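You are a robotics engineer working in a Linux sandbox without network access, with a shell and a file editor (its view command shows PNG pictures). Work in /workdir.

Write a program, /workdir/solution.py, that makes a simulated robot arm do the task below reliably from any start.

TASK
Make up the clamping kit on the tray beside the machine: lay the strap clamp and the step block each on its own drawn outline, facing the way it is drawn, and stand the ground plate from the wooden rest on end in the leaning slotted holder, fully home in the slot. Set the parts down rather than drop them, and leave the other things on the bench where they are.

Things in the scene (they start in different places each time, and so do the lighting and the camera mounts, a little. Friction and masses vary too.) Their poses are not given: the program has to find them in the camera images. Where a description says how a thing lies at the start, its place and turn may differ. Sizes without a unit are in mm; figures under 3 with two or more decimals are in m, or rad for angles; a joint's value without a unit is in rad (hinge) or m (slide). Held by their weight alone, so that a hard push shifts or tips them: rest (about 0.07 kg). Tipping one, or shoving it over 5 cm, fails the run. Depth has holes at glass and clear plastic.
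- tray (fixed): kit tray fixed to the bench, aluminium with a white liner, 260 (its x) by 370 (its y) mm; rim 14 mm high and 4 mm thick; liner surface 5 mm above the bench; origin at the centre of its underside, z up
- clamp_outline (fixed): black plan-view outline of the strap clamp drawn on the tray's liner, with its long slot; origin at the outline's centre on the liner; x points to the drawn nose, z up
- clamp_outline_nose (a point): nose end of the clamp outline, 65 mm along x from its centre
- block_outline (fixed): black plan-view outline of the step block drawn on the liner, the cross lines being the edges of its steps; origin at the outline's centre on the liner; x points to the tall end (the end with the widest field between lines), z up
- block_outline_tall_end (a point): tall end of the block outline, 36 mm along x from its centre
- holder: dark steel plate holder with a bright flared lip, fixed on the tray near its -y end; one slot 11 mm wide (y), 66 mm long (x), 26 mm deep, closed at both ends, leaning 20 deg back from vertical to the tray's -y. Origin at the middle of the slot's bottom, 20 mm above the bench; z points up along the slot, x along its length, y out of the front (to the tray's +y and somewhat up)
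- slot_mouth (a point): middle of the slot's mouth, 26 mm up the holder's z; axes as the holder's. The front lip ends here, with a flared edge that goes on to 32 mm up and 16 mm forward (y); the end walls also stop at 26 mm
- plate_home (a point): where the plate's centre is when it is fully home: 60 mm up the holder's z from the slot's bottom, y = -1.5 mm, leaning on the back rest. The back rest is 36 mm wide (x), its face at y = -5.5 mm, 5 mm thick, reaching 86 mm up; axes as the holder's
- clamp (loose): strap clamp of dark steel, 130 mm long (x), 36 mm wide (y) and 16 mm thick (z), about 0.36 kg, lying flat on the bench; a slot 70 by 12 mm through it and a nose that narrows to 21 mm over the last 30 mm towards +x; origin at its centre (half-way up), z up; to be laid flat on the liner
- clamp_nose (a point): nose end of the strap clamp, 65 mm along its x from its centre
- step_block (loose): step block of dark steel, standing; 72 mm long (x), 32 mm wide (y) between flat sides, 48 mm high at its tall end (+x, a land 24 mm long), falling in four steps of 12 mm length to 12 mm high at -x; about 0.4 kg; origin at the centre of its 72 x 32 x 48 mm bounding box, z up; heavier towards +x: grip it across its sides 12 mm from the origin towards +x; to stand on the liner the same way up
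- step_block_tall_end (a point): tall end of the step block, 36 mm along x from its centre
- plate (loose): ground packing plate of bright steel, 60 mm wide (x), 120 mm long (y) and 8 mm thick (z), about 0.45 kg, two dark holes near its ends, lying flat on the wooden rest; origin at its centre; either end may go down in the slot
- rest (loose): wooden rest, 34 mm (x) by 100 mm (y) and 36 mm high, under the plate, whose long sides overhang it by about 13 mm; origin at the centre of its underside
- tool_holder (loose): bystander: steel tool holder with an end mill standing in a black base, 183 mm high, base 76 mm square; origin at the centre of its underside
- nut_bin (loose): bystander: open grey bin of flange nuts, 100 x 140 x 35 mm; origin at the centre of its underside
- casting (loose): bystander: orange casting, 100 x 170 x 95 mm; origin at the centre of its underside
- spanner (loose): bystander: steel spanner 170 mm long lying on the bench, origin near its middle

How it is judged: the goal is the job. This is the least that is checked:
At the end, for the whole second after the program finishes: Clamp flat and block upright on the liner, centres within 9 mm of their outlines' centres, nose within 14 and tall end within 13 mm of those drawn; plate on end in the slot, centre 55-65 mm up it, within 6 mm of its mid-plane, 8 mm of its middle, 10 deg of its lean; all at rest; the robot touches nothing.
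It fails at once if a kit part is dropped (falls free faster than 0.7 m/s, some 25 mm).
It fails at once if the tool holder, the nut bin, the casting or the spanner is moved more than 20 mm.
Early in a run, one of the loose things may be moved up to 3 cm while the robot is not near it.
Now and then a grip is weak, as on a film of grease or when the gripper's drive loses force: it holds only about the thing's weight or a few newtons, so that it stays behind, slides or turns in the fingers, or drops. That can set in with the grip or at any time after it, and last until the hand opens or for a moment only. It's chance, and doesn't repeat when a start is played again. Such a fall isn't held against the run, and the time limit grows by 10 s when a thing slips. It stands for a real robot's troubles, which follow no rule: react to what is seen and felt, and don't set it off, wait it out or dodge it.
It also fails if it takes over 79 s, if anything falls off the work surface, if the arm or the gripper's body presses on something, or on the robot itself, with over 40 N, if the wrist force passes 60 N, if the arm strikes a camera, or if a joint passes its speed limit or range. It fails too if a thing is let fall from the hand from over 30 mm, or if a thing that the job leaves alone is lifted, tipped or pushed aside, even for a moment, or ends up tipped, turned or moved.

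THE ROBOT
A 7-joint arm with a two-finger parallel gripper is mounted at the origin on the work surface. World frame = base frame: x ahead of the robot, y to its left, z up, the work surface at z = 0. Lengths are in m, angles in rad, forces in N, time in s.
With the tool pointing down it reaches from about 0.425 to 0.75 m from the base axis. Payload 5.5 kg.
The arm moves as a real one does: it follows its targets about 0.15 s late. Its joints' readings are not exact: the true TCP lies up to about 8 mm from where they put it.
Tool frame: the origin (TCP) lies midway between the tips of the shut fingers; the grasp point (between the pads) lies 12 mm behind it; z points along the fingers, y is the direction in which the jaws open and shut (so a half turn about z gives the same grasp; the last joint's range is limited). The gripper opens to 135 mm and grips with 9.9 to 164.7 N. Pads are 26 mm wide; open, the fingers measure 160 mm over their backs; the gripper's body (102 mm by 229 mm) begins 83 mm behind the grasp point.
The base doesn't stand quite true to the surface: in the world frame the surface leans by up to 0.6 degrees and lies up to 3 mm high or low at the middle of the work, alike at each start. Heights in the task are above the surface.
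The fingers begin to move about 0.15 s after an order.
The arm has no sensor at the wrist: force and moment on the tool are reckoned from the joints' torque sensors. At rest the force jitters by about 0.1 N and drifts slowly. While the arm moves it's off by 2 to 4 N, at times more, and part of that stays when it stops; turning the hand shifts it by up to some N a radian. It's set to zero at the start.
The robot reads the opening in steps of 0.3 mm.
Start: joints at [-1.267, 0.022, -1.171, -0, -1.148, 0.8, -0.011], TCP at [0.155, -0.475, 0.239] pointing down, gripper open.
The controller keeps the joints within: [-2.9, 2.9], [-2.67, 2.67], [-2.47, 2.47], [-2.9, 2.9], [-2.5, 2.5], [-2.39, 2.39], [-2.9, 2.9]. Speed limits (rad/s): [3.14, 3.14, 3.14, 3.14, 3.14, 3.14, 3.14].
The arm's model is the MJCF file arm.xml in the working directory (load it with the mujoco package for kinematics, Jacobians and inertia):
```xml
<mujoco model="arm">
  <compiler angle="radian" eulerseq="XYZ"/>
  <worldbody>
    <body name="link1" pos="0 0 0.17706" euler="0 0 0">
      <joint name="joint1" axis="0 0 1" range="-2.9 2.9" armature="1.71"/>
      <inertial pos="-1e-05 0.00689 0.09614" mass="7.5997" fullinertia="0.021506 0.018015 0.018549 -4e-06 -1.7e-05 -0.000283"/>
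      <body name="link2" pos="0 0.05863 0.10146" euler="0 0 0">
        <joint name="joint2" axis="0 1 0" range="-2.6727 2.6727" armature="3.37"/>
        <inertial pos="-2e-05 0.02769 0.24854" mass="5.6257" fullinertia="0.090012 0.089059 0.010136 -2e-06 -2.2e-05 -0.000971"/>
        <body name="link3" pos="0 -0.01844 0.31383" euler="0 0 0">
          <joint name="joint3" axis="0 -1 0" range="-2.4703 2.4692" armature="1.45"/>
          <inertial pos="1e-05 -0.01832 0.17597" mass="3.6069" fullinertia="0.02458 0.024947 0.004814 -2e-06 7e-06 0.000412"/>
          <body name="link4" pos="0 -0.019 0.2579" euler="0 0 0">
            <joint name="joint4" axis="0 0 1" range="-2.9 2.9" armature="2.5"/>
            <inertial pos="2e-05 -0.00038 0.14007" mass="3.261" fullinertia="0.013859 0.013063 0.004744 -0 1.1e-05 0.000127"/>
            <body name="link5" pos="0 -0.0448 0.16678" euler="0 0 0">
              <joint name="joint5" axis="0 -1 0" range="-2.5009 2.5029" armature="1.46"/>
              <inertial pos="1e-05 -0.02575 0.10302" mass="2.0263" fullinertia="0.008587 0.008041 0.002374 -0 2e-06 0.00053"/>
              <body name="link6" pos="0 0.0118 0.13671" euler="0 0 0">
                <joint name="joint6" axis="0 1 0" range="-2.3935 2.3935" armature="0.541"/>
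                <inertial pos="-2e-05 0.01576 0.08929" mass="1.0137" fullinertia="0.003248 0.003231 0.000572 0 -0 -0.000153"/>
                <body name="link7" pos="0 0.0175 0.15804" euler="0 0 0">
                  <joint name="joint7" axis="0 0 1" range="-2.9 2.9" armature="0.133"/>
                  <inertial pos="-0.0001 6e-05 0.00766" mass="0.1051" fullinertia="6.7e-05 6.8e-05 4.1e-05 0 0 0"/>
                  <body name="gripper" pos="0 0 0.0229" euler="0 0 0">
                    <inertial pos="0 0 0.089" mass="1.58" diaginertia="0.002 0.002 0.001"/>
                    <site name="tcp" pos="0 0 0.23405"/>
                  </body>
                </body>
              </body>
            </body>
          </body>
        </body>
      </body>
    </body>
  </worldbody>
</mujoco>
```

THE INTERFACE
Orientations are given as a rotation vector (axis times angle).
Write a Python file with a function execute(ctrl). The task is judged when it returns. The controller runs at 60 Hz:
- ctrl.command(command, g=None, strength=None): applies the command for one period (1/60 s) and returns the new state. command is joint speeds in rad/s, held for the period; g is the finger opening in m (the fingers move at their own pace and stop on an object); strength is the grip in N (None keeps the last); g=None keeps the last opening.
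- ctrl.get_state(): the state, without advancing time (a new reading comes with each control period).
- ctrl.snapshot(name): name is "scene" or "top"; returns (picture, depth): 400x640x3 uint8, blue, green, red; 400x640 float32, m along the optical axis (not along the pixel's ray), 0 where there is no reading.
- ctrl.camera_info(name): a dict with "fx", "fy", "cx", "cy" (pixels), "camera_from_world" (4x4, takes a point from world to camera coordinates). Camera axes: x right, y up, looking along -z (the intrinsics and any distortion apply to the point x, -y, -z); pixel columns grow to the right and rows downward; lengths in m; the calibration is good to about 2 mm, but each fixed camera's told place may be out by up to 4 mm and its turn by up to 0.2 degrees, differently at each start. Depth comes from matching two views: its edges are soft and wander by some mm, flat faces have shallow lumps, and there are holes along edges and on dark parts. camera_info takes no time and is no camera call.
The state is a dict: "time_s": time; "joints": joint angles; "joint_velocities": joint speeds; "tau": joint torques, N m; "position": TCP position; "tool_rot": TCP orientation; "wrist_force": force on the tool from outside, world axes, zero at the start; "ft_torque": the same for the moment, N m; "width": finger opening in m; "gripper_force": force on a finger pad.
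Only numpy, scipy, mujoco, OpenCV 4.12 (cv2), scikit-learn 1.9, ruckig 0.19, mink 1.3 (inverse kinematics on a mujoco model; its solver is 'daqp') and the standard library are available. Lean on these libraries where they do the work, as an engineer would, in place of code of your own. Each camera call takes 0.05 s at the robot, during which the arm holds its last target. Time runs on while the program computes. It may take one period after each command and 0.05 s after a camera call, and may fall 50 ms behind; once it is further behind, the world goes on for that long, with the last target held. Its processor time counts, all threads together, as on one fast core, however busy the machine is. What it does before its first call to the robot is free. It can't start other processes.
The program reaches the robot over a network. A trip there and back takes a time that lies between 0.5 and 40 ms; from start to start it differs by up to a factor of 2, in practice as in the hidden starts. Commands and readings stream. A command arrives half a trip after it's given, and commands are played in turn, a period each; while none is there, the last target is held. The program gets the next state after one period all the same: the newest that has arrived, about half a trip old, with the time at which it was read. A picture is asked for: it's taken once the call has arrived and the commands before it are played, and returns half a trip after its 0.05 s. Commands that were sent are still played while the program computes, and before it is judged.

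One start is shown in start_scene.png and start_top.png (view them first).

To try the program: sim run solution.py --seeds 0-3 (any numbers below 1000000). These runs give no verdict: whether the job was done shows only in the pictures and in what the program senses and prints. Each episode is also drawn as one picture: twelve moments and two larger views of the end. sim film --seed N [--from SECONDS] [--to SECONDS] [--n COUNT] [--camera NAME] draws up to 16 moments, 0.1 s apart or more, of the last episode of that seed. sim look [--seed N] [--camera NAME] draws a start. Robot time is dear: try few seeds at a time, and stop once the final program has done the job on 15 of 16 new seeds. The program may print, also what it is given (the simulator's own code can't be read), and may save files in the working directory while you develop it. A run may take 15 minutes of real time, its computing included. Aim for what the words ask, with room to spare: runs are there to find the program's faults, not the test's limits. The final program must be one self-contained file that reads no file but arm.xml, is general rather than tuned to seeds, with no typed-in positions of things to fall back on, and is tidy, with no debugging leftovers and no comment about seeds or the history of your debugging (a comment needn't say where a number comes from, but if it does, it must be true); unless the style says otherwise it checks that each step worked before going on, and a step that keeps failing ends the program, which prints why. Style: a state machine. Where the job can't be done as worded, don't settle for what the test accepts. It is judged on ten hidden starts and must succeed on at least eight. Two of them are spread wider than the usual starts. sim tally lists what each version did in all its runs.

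```bash
cd /workdir; ls -la; cat arm.xml | head -5; sim --help; nproc
```

View /workdir/start_scene.png

View /workdir/start_top.png

```text
total 676
drwxr-xr-x  3 agent agent   4096 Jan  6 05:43 .
drwxr-xr-x 23 root  root    4096 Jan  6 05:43 ..
-rw-r--r--  1 agent agent   2418 Jan  1  1970 arm.xml
drwxr-xr-x  2 agent agent   4096 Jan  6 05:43 pics
-rw-r--r--  1 agent agent 342290 Jan  1  1970 start_scene.png
-rw-r--r--  1 agent agent 328320 Jan  1  1970 start_top.png
<mujoco model="arm">
  <compiler angle="radian" eulerseq="XYZ"/>
  <worldbody>
    <body name="link1" pos="0 0 0.17706" euler="0 0 0">
      <joint name="joint1" axis="0 0 1" range="-2.9 2.9" armature="1.71"/>
usage: sim [-h] {run,look,film,tally} ...

positional arguments:
  {run,look,film,tally}

options:
  -h, --help            show this help message and exit
4
```

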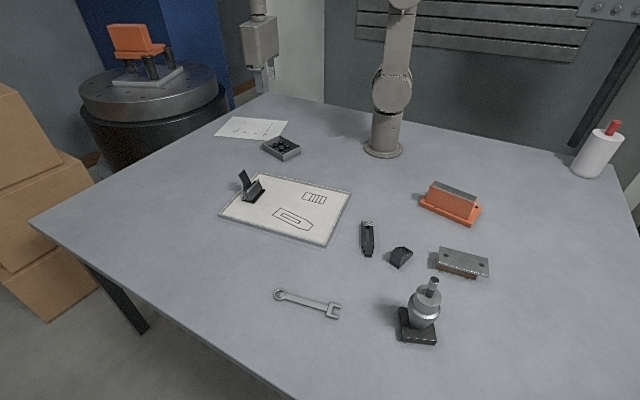

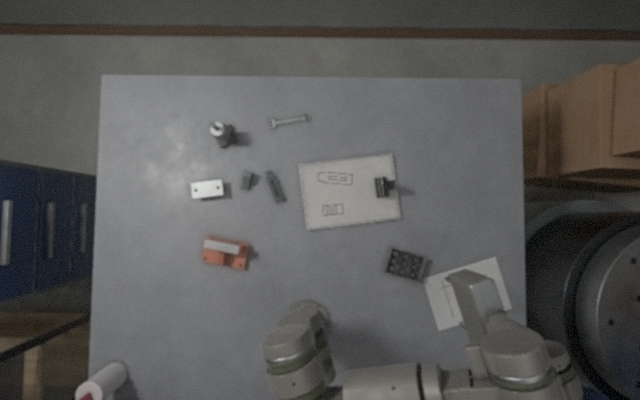

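```bash
cd /workdir; sim run --help; sim look --help; sim film --help; sim tally --help; ls pics; python3 -c "import matplotlib; print(matplotlib.__version__)"; python3 --version
```

```text
usage: sim run [-h] [--seeds SEEDS] [--film] program

positional arguments:
  program

options:
  -h, --help     show this help message and exit
  --seeds SEEDS
  --film
usage: sim look [-h] [--seed SEED] [--camera CAMERA]

options:
  -h, --help       show this help message and exit
  --seed SEED
  --camera CAMERA
usage: sim film [-h] [--seed SEED] [--from START] [--to STOP] [--n N]
                [--camera CAMERA]

options:
  -h, --help       show this help message and exit
  --seed SEED
  --from START
  --to STOP
  --n N
  --camera CAMERA
usage: sim tally [-h] [program]

positional arguments:
  program

options:
  -h, --help  show this help message and exit
Python 3.13.15
Traceback (most recent call last):
  File "<string>", line 1, in <module>
    import matplotlib; print(matplotlib.__version__)
    ^^^^^^^^^^^^^^^^^
ModuleNotFoundError: No module named 'matplotlib'
```

```bash
cd /workdir; mkdir -p data dev; cat > dev/grab.py <<'E'
import numpy as np, pickle, time, os
def execute(ctrl):
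    out={'info':{n:ctrl.camera_info(n) for n in('scene','top')},'state':ctrl.get_state()}
    for n in('scene','top'):
        out[n]=[ctrl.snapshot(n) for _ in range(6)]
    k=len(os.listdir('/workdir/data'))
    pickle.dump(out,open(f'/workdir/data/g{time.time_ns()}.pkl','wb'))
    print(out['info'],out['state'],ctrl.get_state()['time_s'])
E
time sim run dev/grab.py --seeds 0-0; ls data pics
```

```text
seed 0: ran (2.15 s)
  peaks (forces smoothed over 0.04 s; joint_speed as a share of its limit): {'wrist_N': 0.03, 'joint_speed': 0.0}
  printed:
    {'scene': {'fx': 299.4888013647468, 'fy': 299.4888013647468, 'cx': 317.67195736267223, 'cy': 194.3004262021345, 'camera_from_world': array([[-0.45366648,  0.89116972,  0.00180409,  0.26204069],
           [-0.56544204, -0.2894123 ,  0.77234437,  0.21452832],
           [ 0.68881204,  0.34936664,  0.63520148, -1.3257339 ],
           [ 0.        ,  0.        ,  0.        ,  1.        ]])}, 'top': {'fx': 337.11890928088377, 'fy': 337.11890928088377, 'cx': 314.11980588171326, 'cy': 195.63418960622772, 'camera_from_world': array([[ 0.01254594, -0.99990528,  0.00565991, -0.04771285],
           [ 0.99784458,  0.0128843 ,  0.06434433, -0.49818673],
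           [-0.06441116,  0.00484045,  0.99791171, -1.29711503],
           [ 0.        ,  0.        ,  0.        ,  1.        ]])}} {'time_s': 0.0, 'joints': array([-1.26741451e+00,  2.29708915e-02, -1.17154470e+00,  7.60286289e-05,
           -1.14814961e+00,  8.00170084e-01, -1.13776298e-02]), 'joint_velocities': array([-0.0005682 , -0.00026564, -0.00086737, -0.00017755,  0.00032664,
            0.00084467,  0.00014545]), 'tau': array([ 1.80366313e-01, -5.24349352e+01,  4.70751256e+01, -1.65082692e+00,
            4.07989788e+00, -1.16529271e-02,  3.46956090e-02]), 'position': array([ 0.154731  , -0.47510033,  0.23797912]), 'tool_rot': array([-1.84522225e+00, -2.54140872e+00, -1.25346011e-03]), 'wrist_force': array([0., 0., 0.]), 'ft_torque': array([-0.00163569, -0.00105802, -0.00246033]), 'gripper_force': 0.0, 'width': 0.13510799999999998} 0.8417
1 run
data:
g1799214258015381775.pkl

pics:

real	0m4.803s
user	0m0.024s
sys	0m0.004s
```

```bash
cd /workdir; mv data/g* data/s0.pkl; for s in 1 2 3 4 5 6 7 8 9 10 11; do sim run dev/grab.py --seeds $s-$s | head -1; mv data/g* data/s$s.pkl; done; ls pics
cat > dev/mont.py <<'E'
import pickle,cv2,numpy as np
ims=[];ims2=[]
for s in range(12):
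    d=pickle.load(open(f'data/s{s}.pkl','rb'))
    ims.append(d['top'][0][0]);ims2.append(d['scene'][0][0])
    for n in('top','scene'):
        T=np.linalg.inv(d['info'][n]['camera_from_world']);print(s,n,T[:3,3].round(3),round(d['info'][n]['fx'],1),end=' ')
    print()
for n,I in(('top',ims),('scene',ims2)):
    cv2.imwrite(f'pics/m_{n}.png',np.vstack([np.hstack(I[i*3:i*3+3]) for i in range(4)]))
E
python3 dev/mont.py
```

View /workdir/pics/m_top.png

View /workdir/pics/m_scene.png

```text
seed 1: ran (2.06 s)
seed 2: ran (2.07 s)
seed 3: ran (2.05 s)
seed 4: ran (2.07 s)
seed 5: ran (2.06 s)
seed 6: ran (2.1 s)
seed 7: ran (2.15 s)
seed 8: ran (2.07 s)
seed 9: ran (2.04 s)
seed 10: ran (2.12 s)
seed 11: ran (2.06 s)
0 top [ 0.414 -0.035  1.327] 337.1 0 scene [1.153 0.292 0.676] 299.5 
1 top [ 0.416 -0.015  1.31 ] 337.1 1 scene [1.137 0.312 0.678] 299.5 
2 top [ 0.412 -0.043  1.309] 337.1 2 scene [1.127 0.316 0.672] 299.5 
3 top [ 0.441 -0.046  1.343] 337.1 3 scene [1.143 0.316 0.673] 299.5 
4 top [ 0.432 -0.044  1.335] 337.1 4 scene [1.167 0.307 0.665] 299.5 
5 top [ 0.419 -0.035  1.342] 337.1 5 scene [1.165 0.312 0.673] 299.5 
6 top [ 0.411 -0.031  1.307] 337.1 6 scene [1.155 0.318 0.681] 299.5 
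7 top [ 0.401 -0.035  1.318] 337.1 7 scene [1.129 0.296 0.652] 299.5 
8 top [ 0.415 -0.02   1.343] 337.1 8 scene [1.152 0.33  0.671] 299.5 
9 top [ 0.428 -0.041  1.326] 337.1 9 scene [1.126 0.311 0.68 ] 299.5 
10 top [ 0.411 -0.041  1.331] 337.1 10 scene [1.164 0.303 0.654] 299.5 
11 top [ 0.427 -0.034  1.344] 337.1 11 scene [1.136 0.306 0.685] 299.5
```

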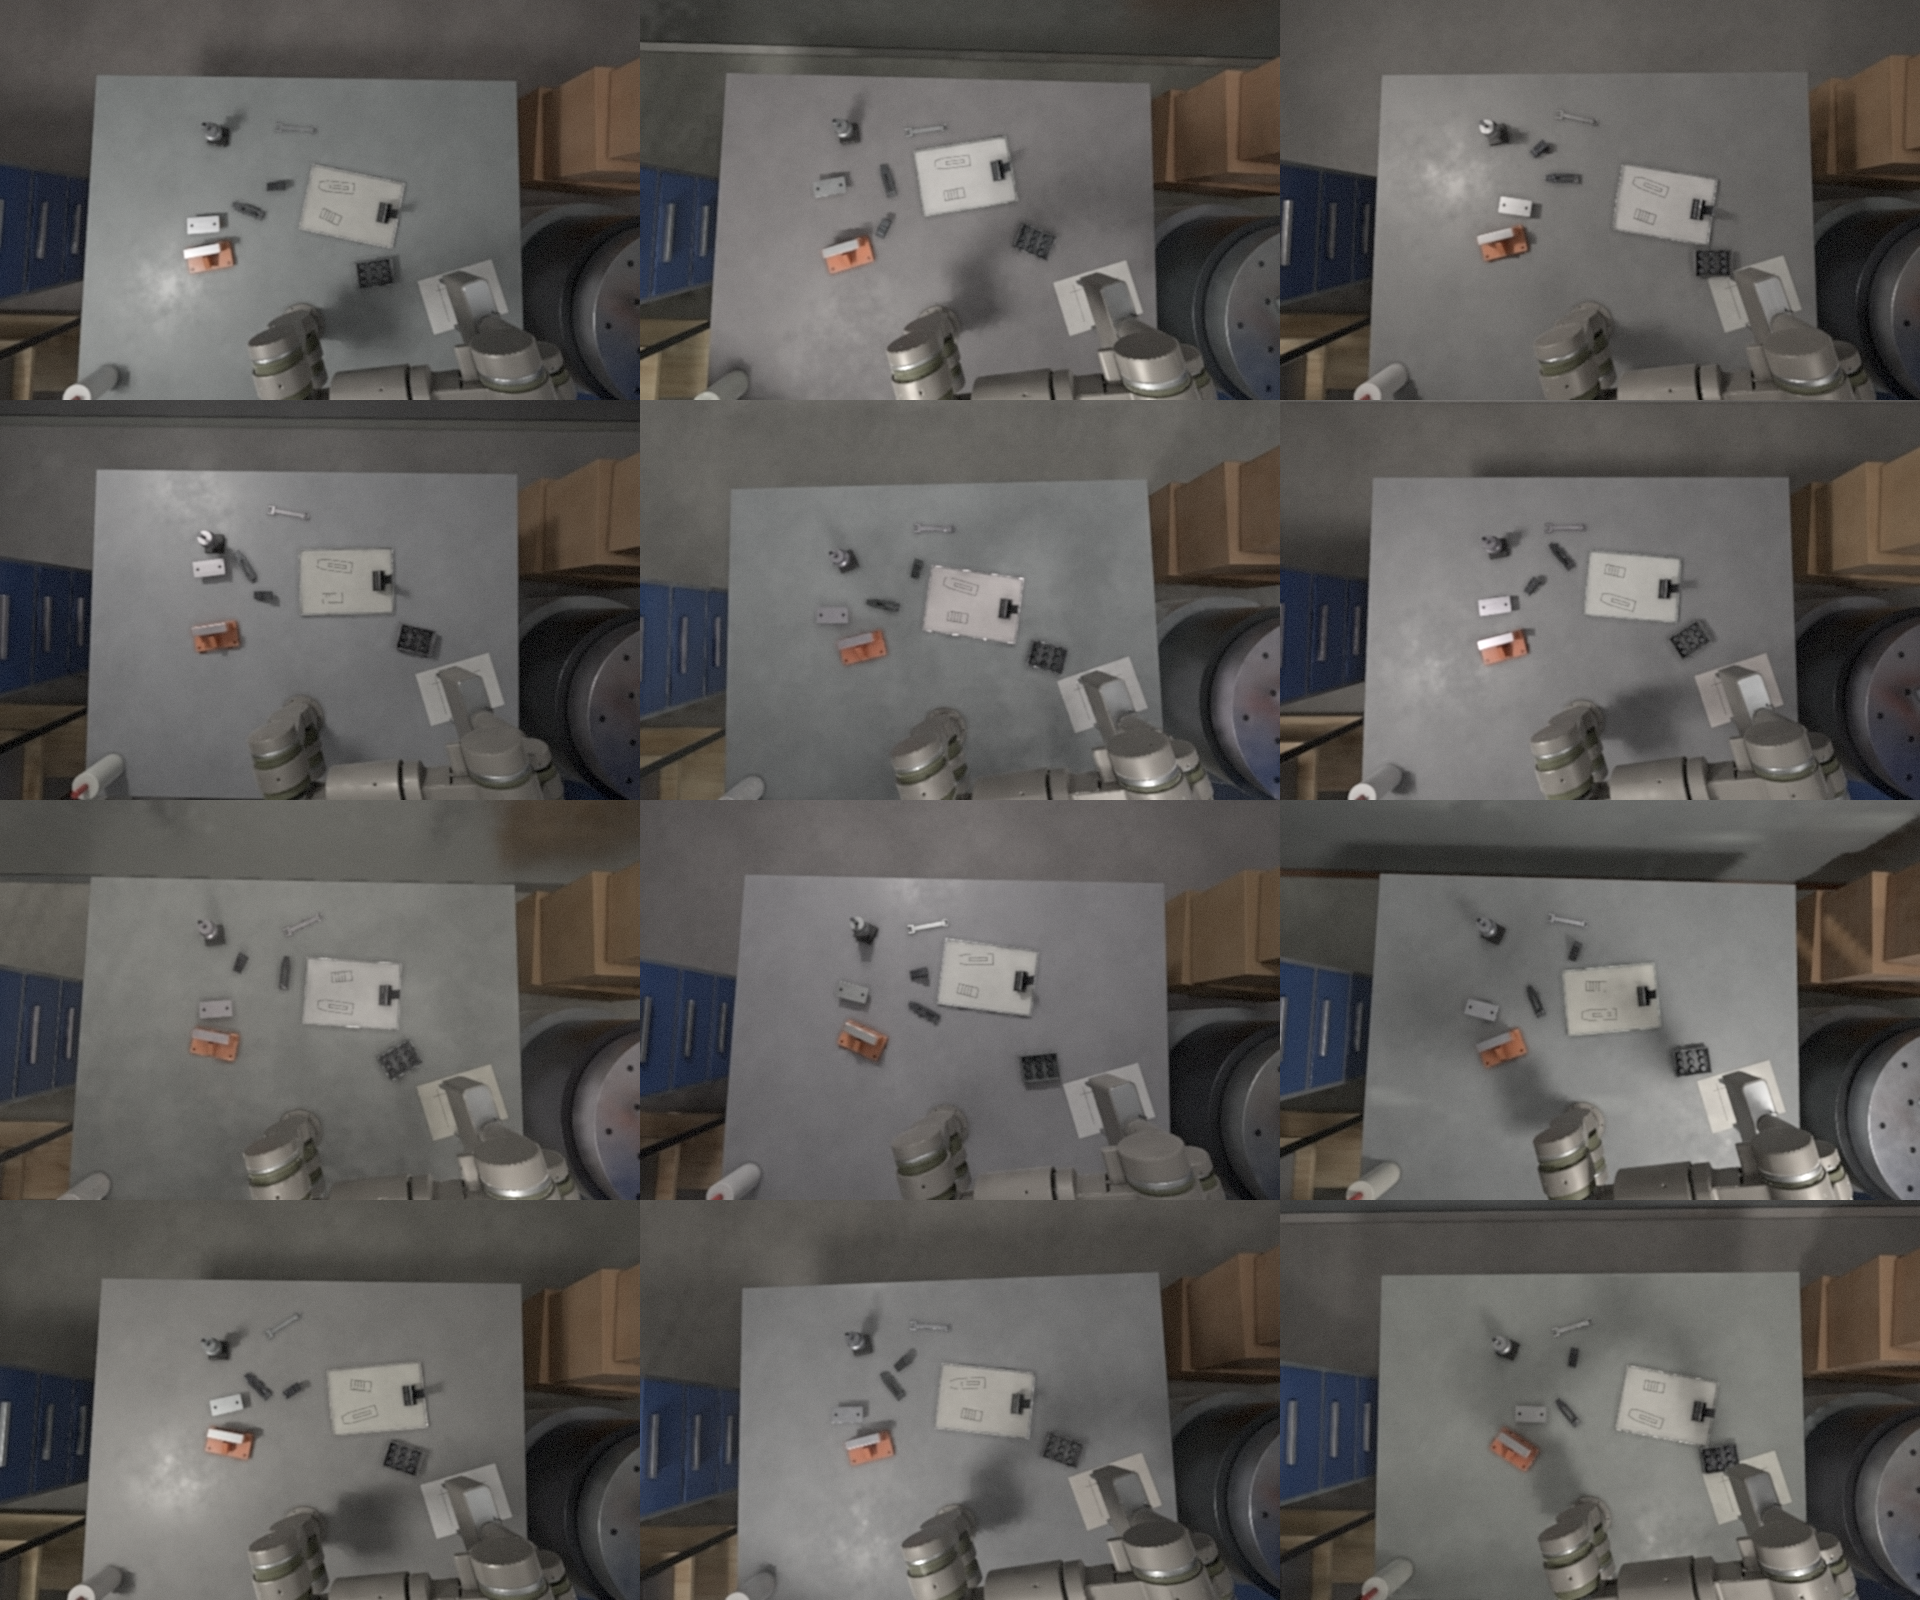

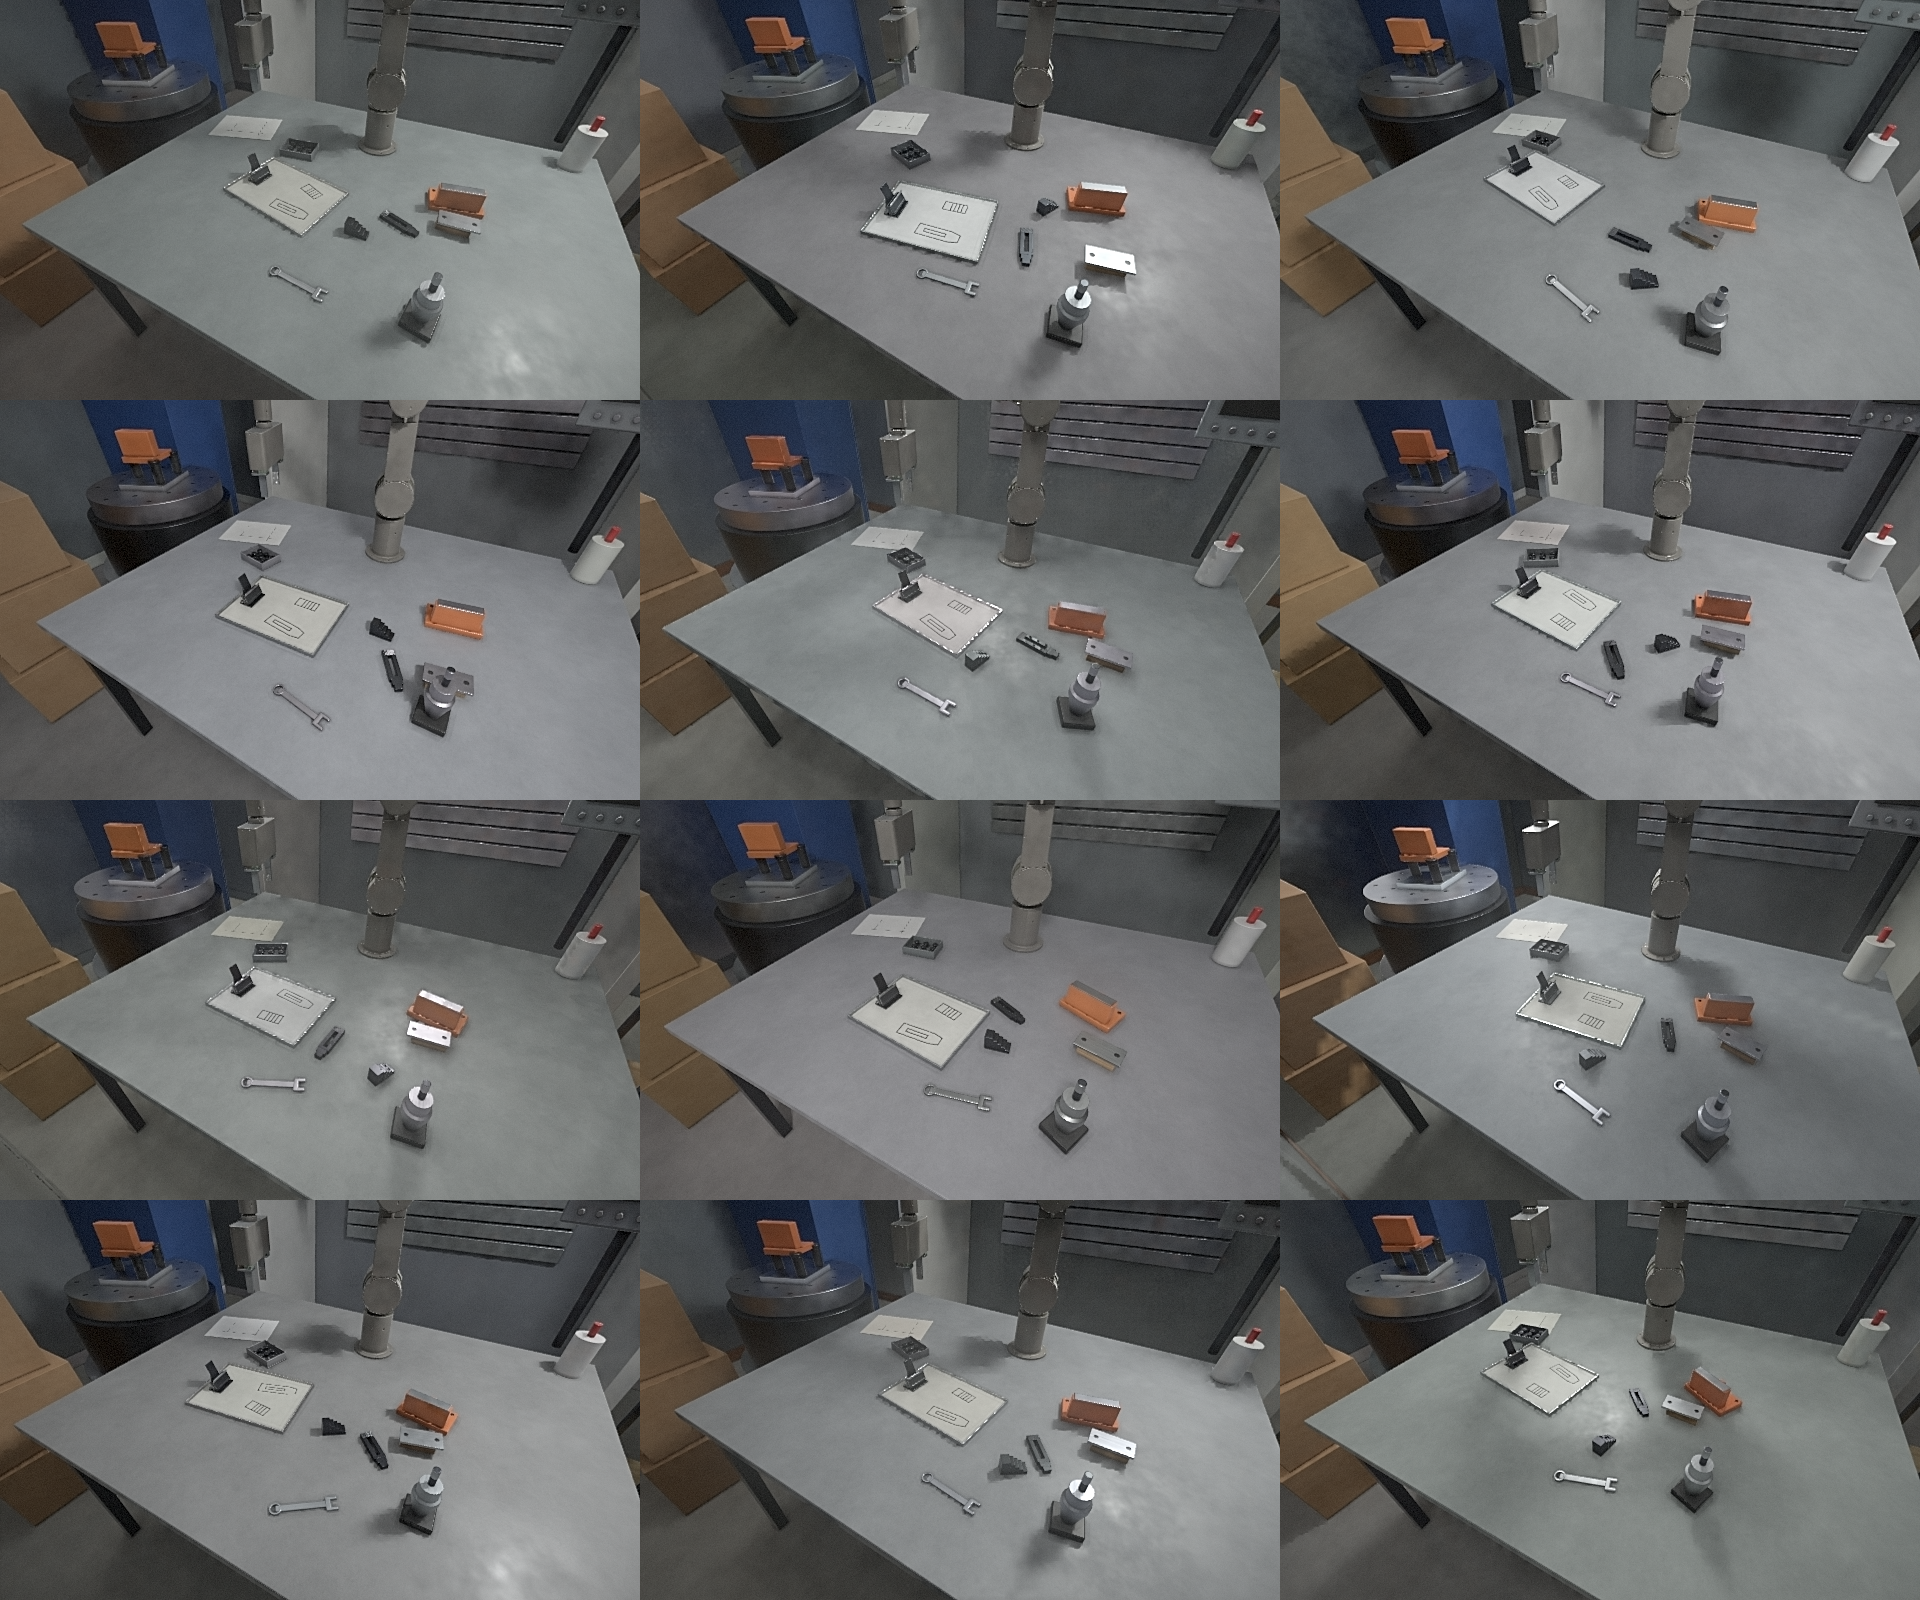

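```bash
cd /workdir; cat > dev/c.py <<'E'
import pickle,cv2,numpy as np
def load(s): return pickle.load(open(f'/workdir/data/s{s}.pkl','rb'))
def cloud(depth,info):
    v,u=np.mgrid[:400,:640]
    P=np.stack([(u-info['cx'])/info['fx']*depth,-(v-info['cy'])/info['fy']*depth,-depth],-1)
    T=np.linalg.inv(info['camera_from_world'])
    return P@T[:3,:3].T+T[:3,3]
def proj(P,info):
    T=info['camera_from_world'];c=P@T[:3,:3].T+T[:3,3]
    return np.stack([info['cx']+info['fx']*c[...,0]/-c[...,2],info['cy']+info['fy']*c[...,1]/c[...,2]],-1)
E
cat > dev/v1.py <<'E'
import sys;sys.path.insert(0,'dev')
from c import *
d=load(int(sys.argv[1]))
rows=[]
for n,(x0,x1,y0,y1) in(('top',(170,430,100,280)),('scene',(220,480,145,325))):
    im=np.mean([a for a,b in d[n]],0).astype(np.uint8)
    D=np.array([b for a,b in d[n]]);c=(D>0).sum(0);m=D.sum(0)/np.maximum(c,1)
    print(n,'temporal sd',np.median(D.std(0)[c==6]), 'img sd',np.std([a for a,b in d[n]],0)[y0:y1,x0:x1].mean())
    z=cloud(m,d['info'][n])[...,2];z1=cloud(D[0],d['info'][n])[...,2]
    f=lambda z,ok:cv2.applyColorMap(np.clip((z+.01)/.07*255,0,255).astype(np.uint8),cv2.COLORMAP_TURBO)*ok[...,None].astype(np.uint8)
    rows.append(np.hstack([cv2.resize(a[y0:y1,x0:x1],None,fx=4,fy=4,interpolation=cv2.INTER_NEAREST) for a in(im,f(z,c>0))]))
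    cv2.imwrite(f'pics/z_{n}.png',np.hstack([cv2.applyColorMap(np.clip((zz+.015)/.03*255,0,255).astype(np.uint8),cv2.COLORMAP_TURBO) for zz in (z,z1)]))
cv2.imwrite('pics/a.png',np.vstack(rows))
cv2.imwrite('pics/b.png',np.vstack([cv2.imread(f'pics/z_{n}.png') for n in('top','scene')]))
E
python3 dev/v1.py 0
```

View /workdir/pics/a.png

View /workdir/pics/b.png

```text
top temporal sd 0.0028543128 img sd 1.6034367006990997
scene temporal sd 0.0021933585 img sd 1.4282650588117058
```

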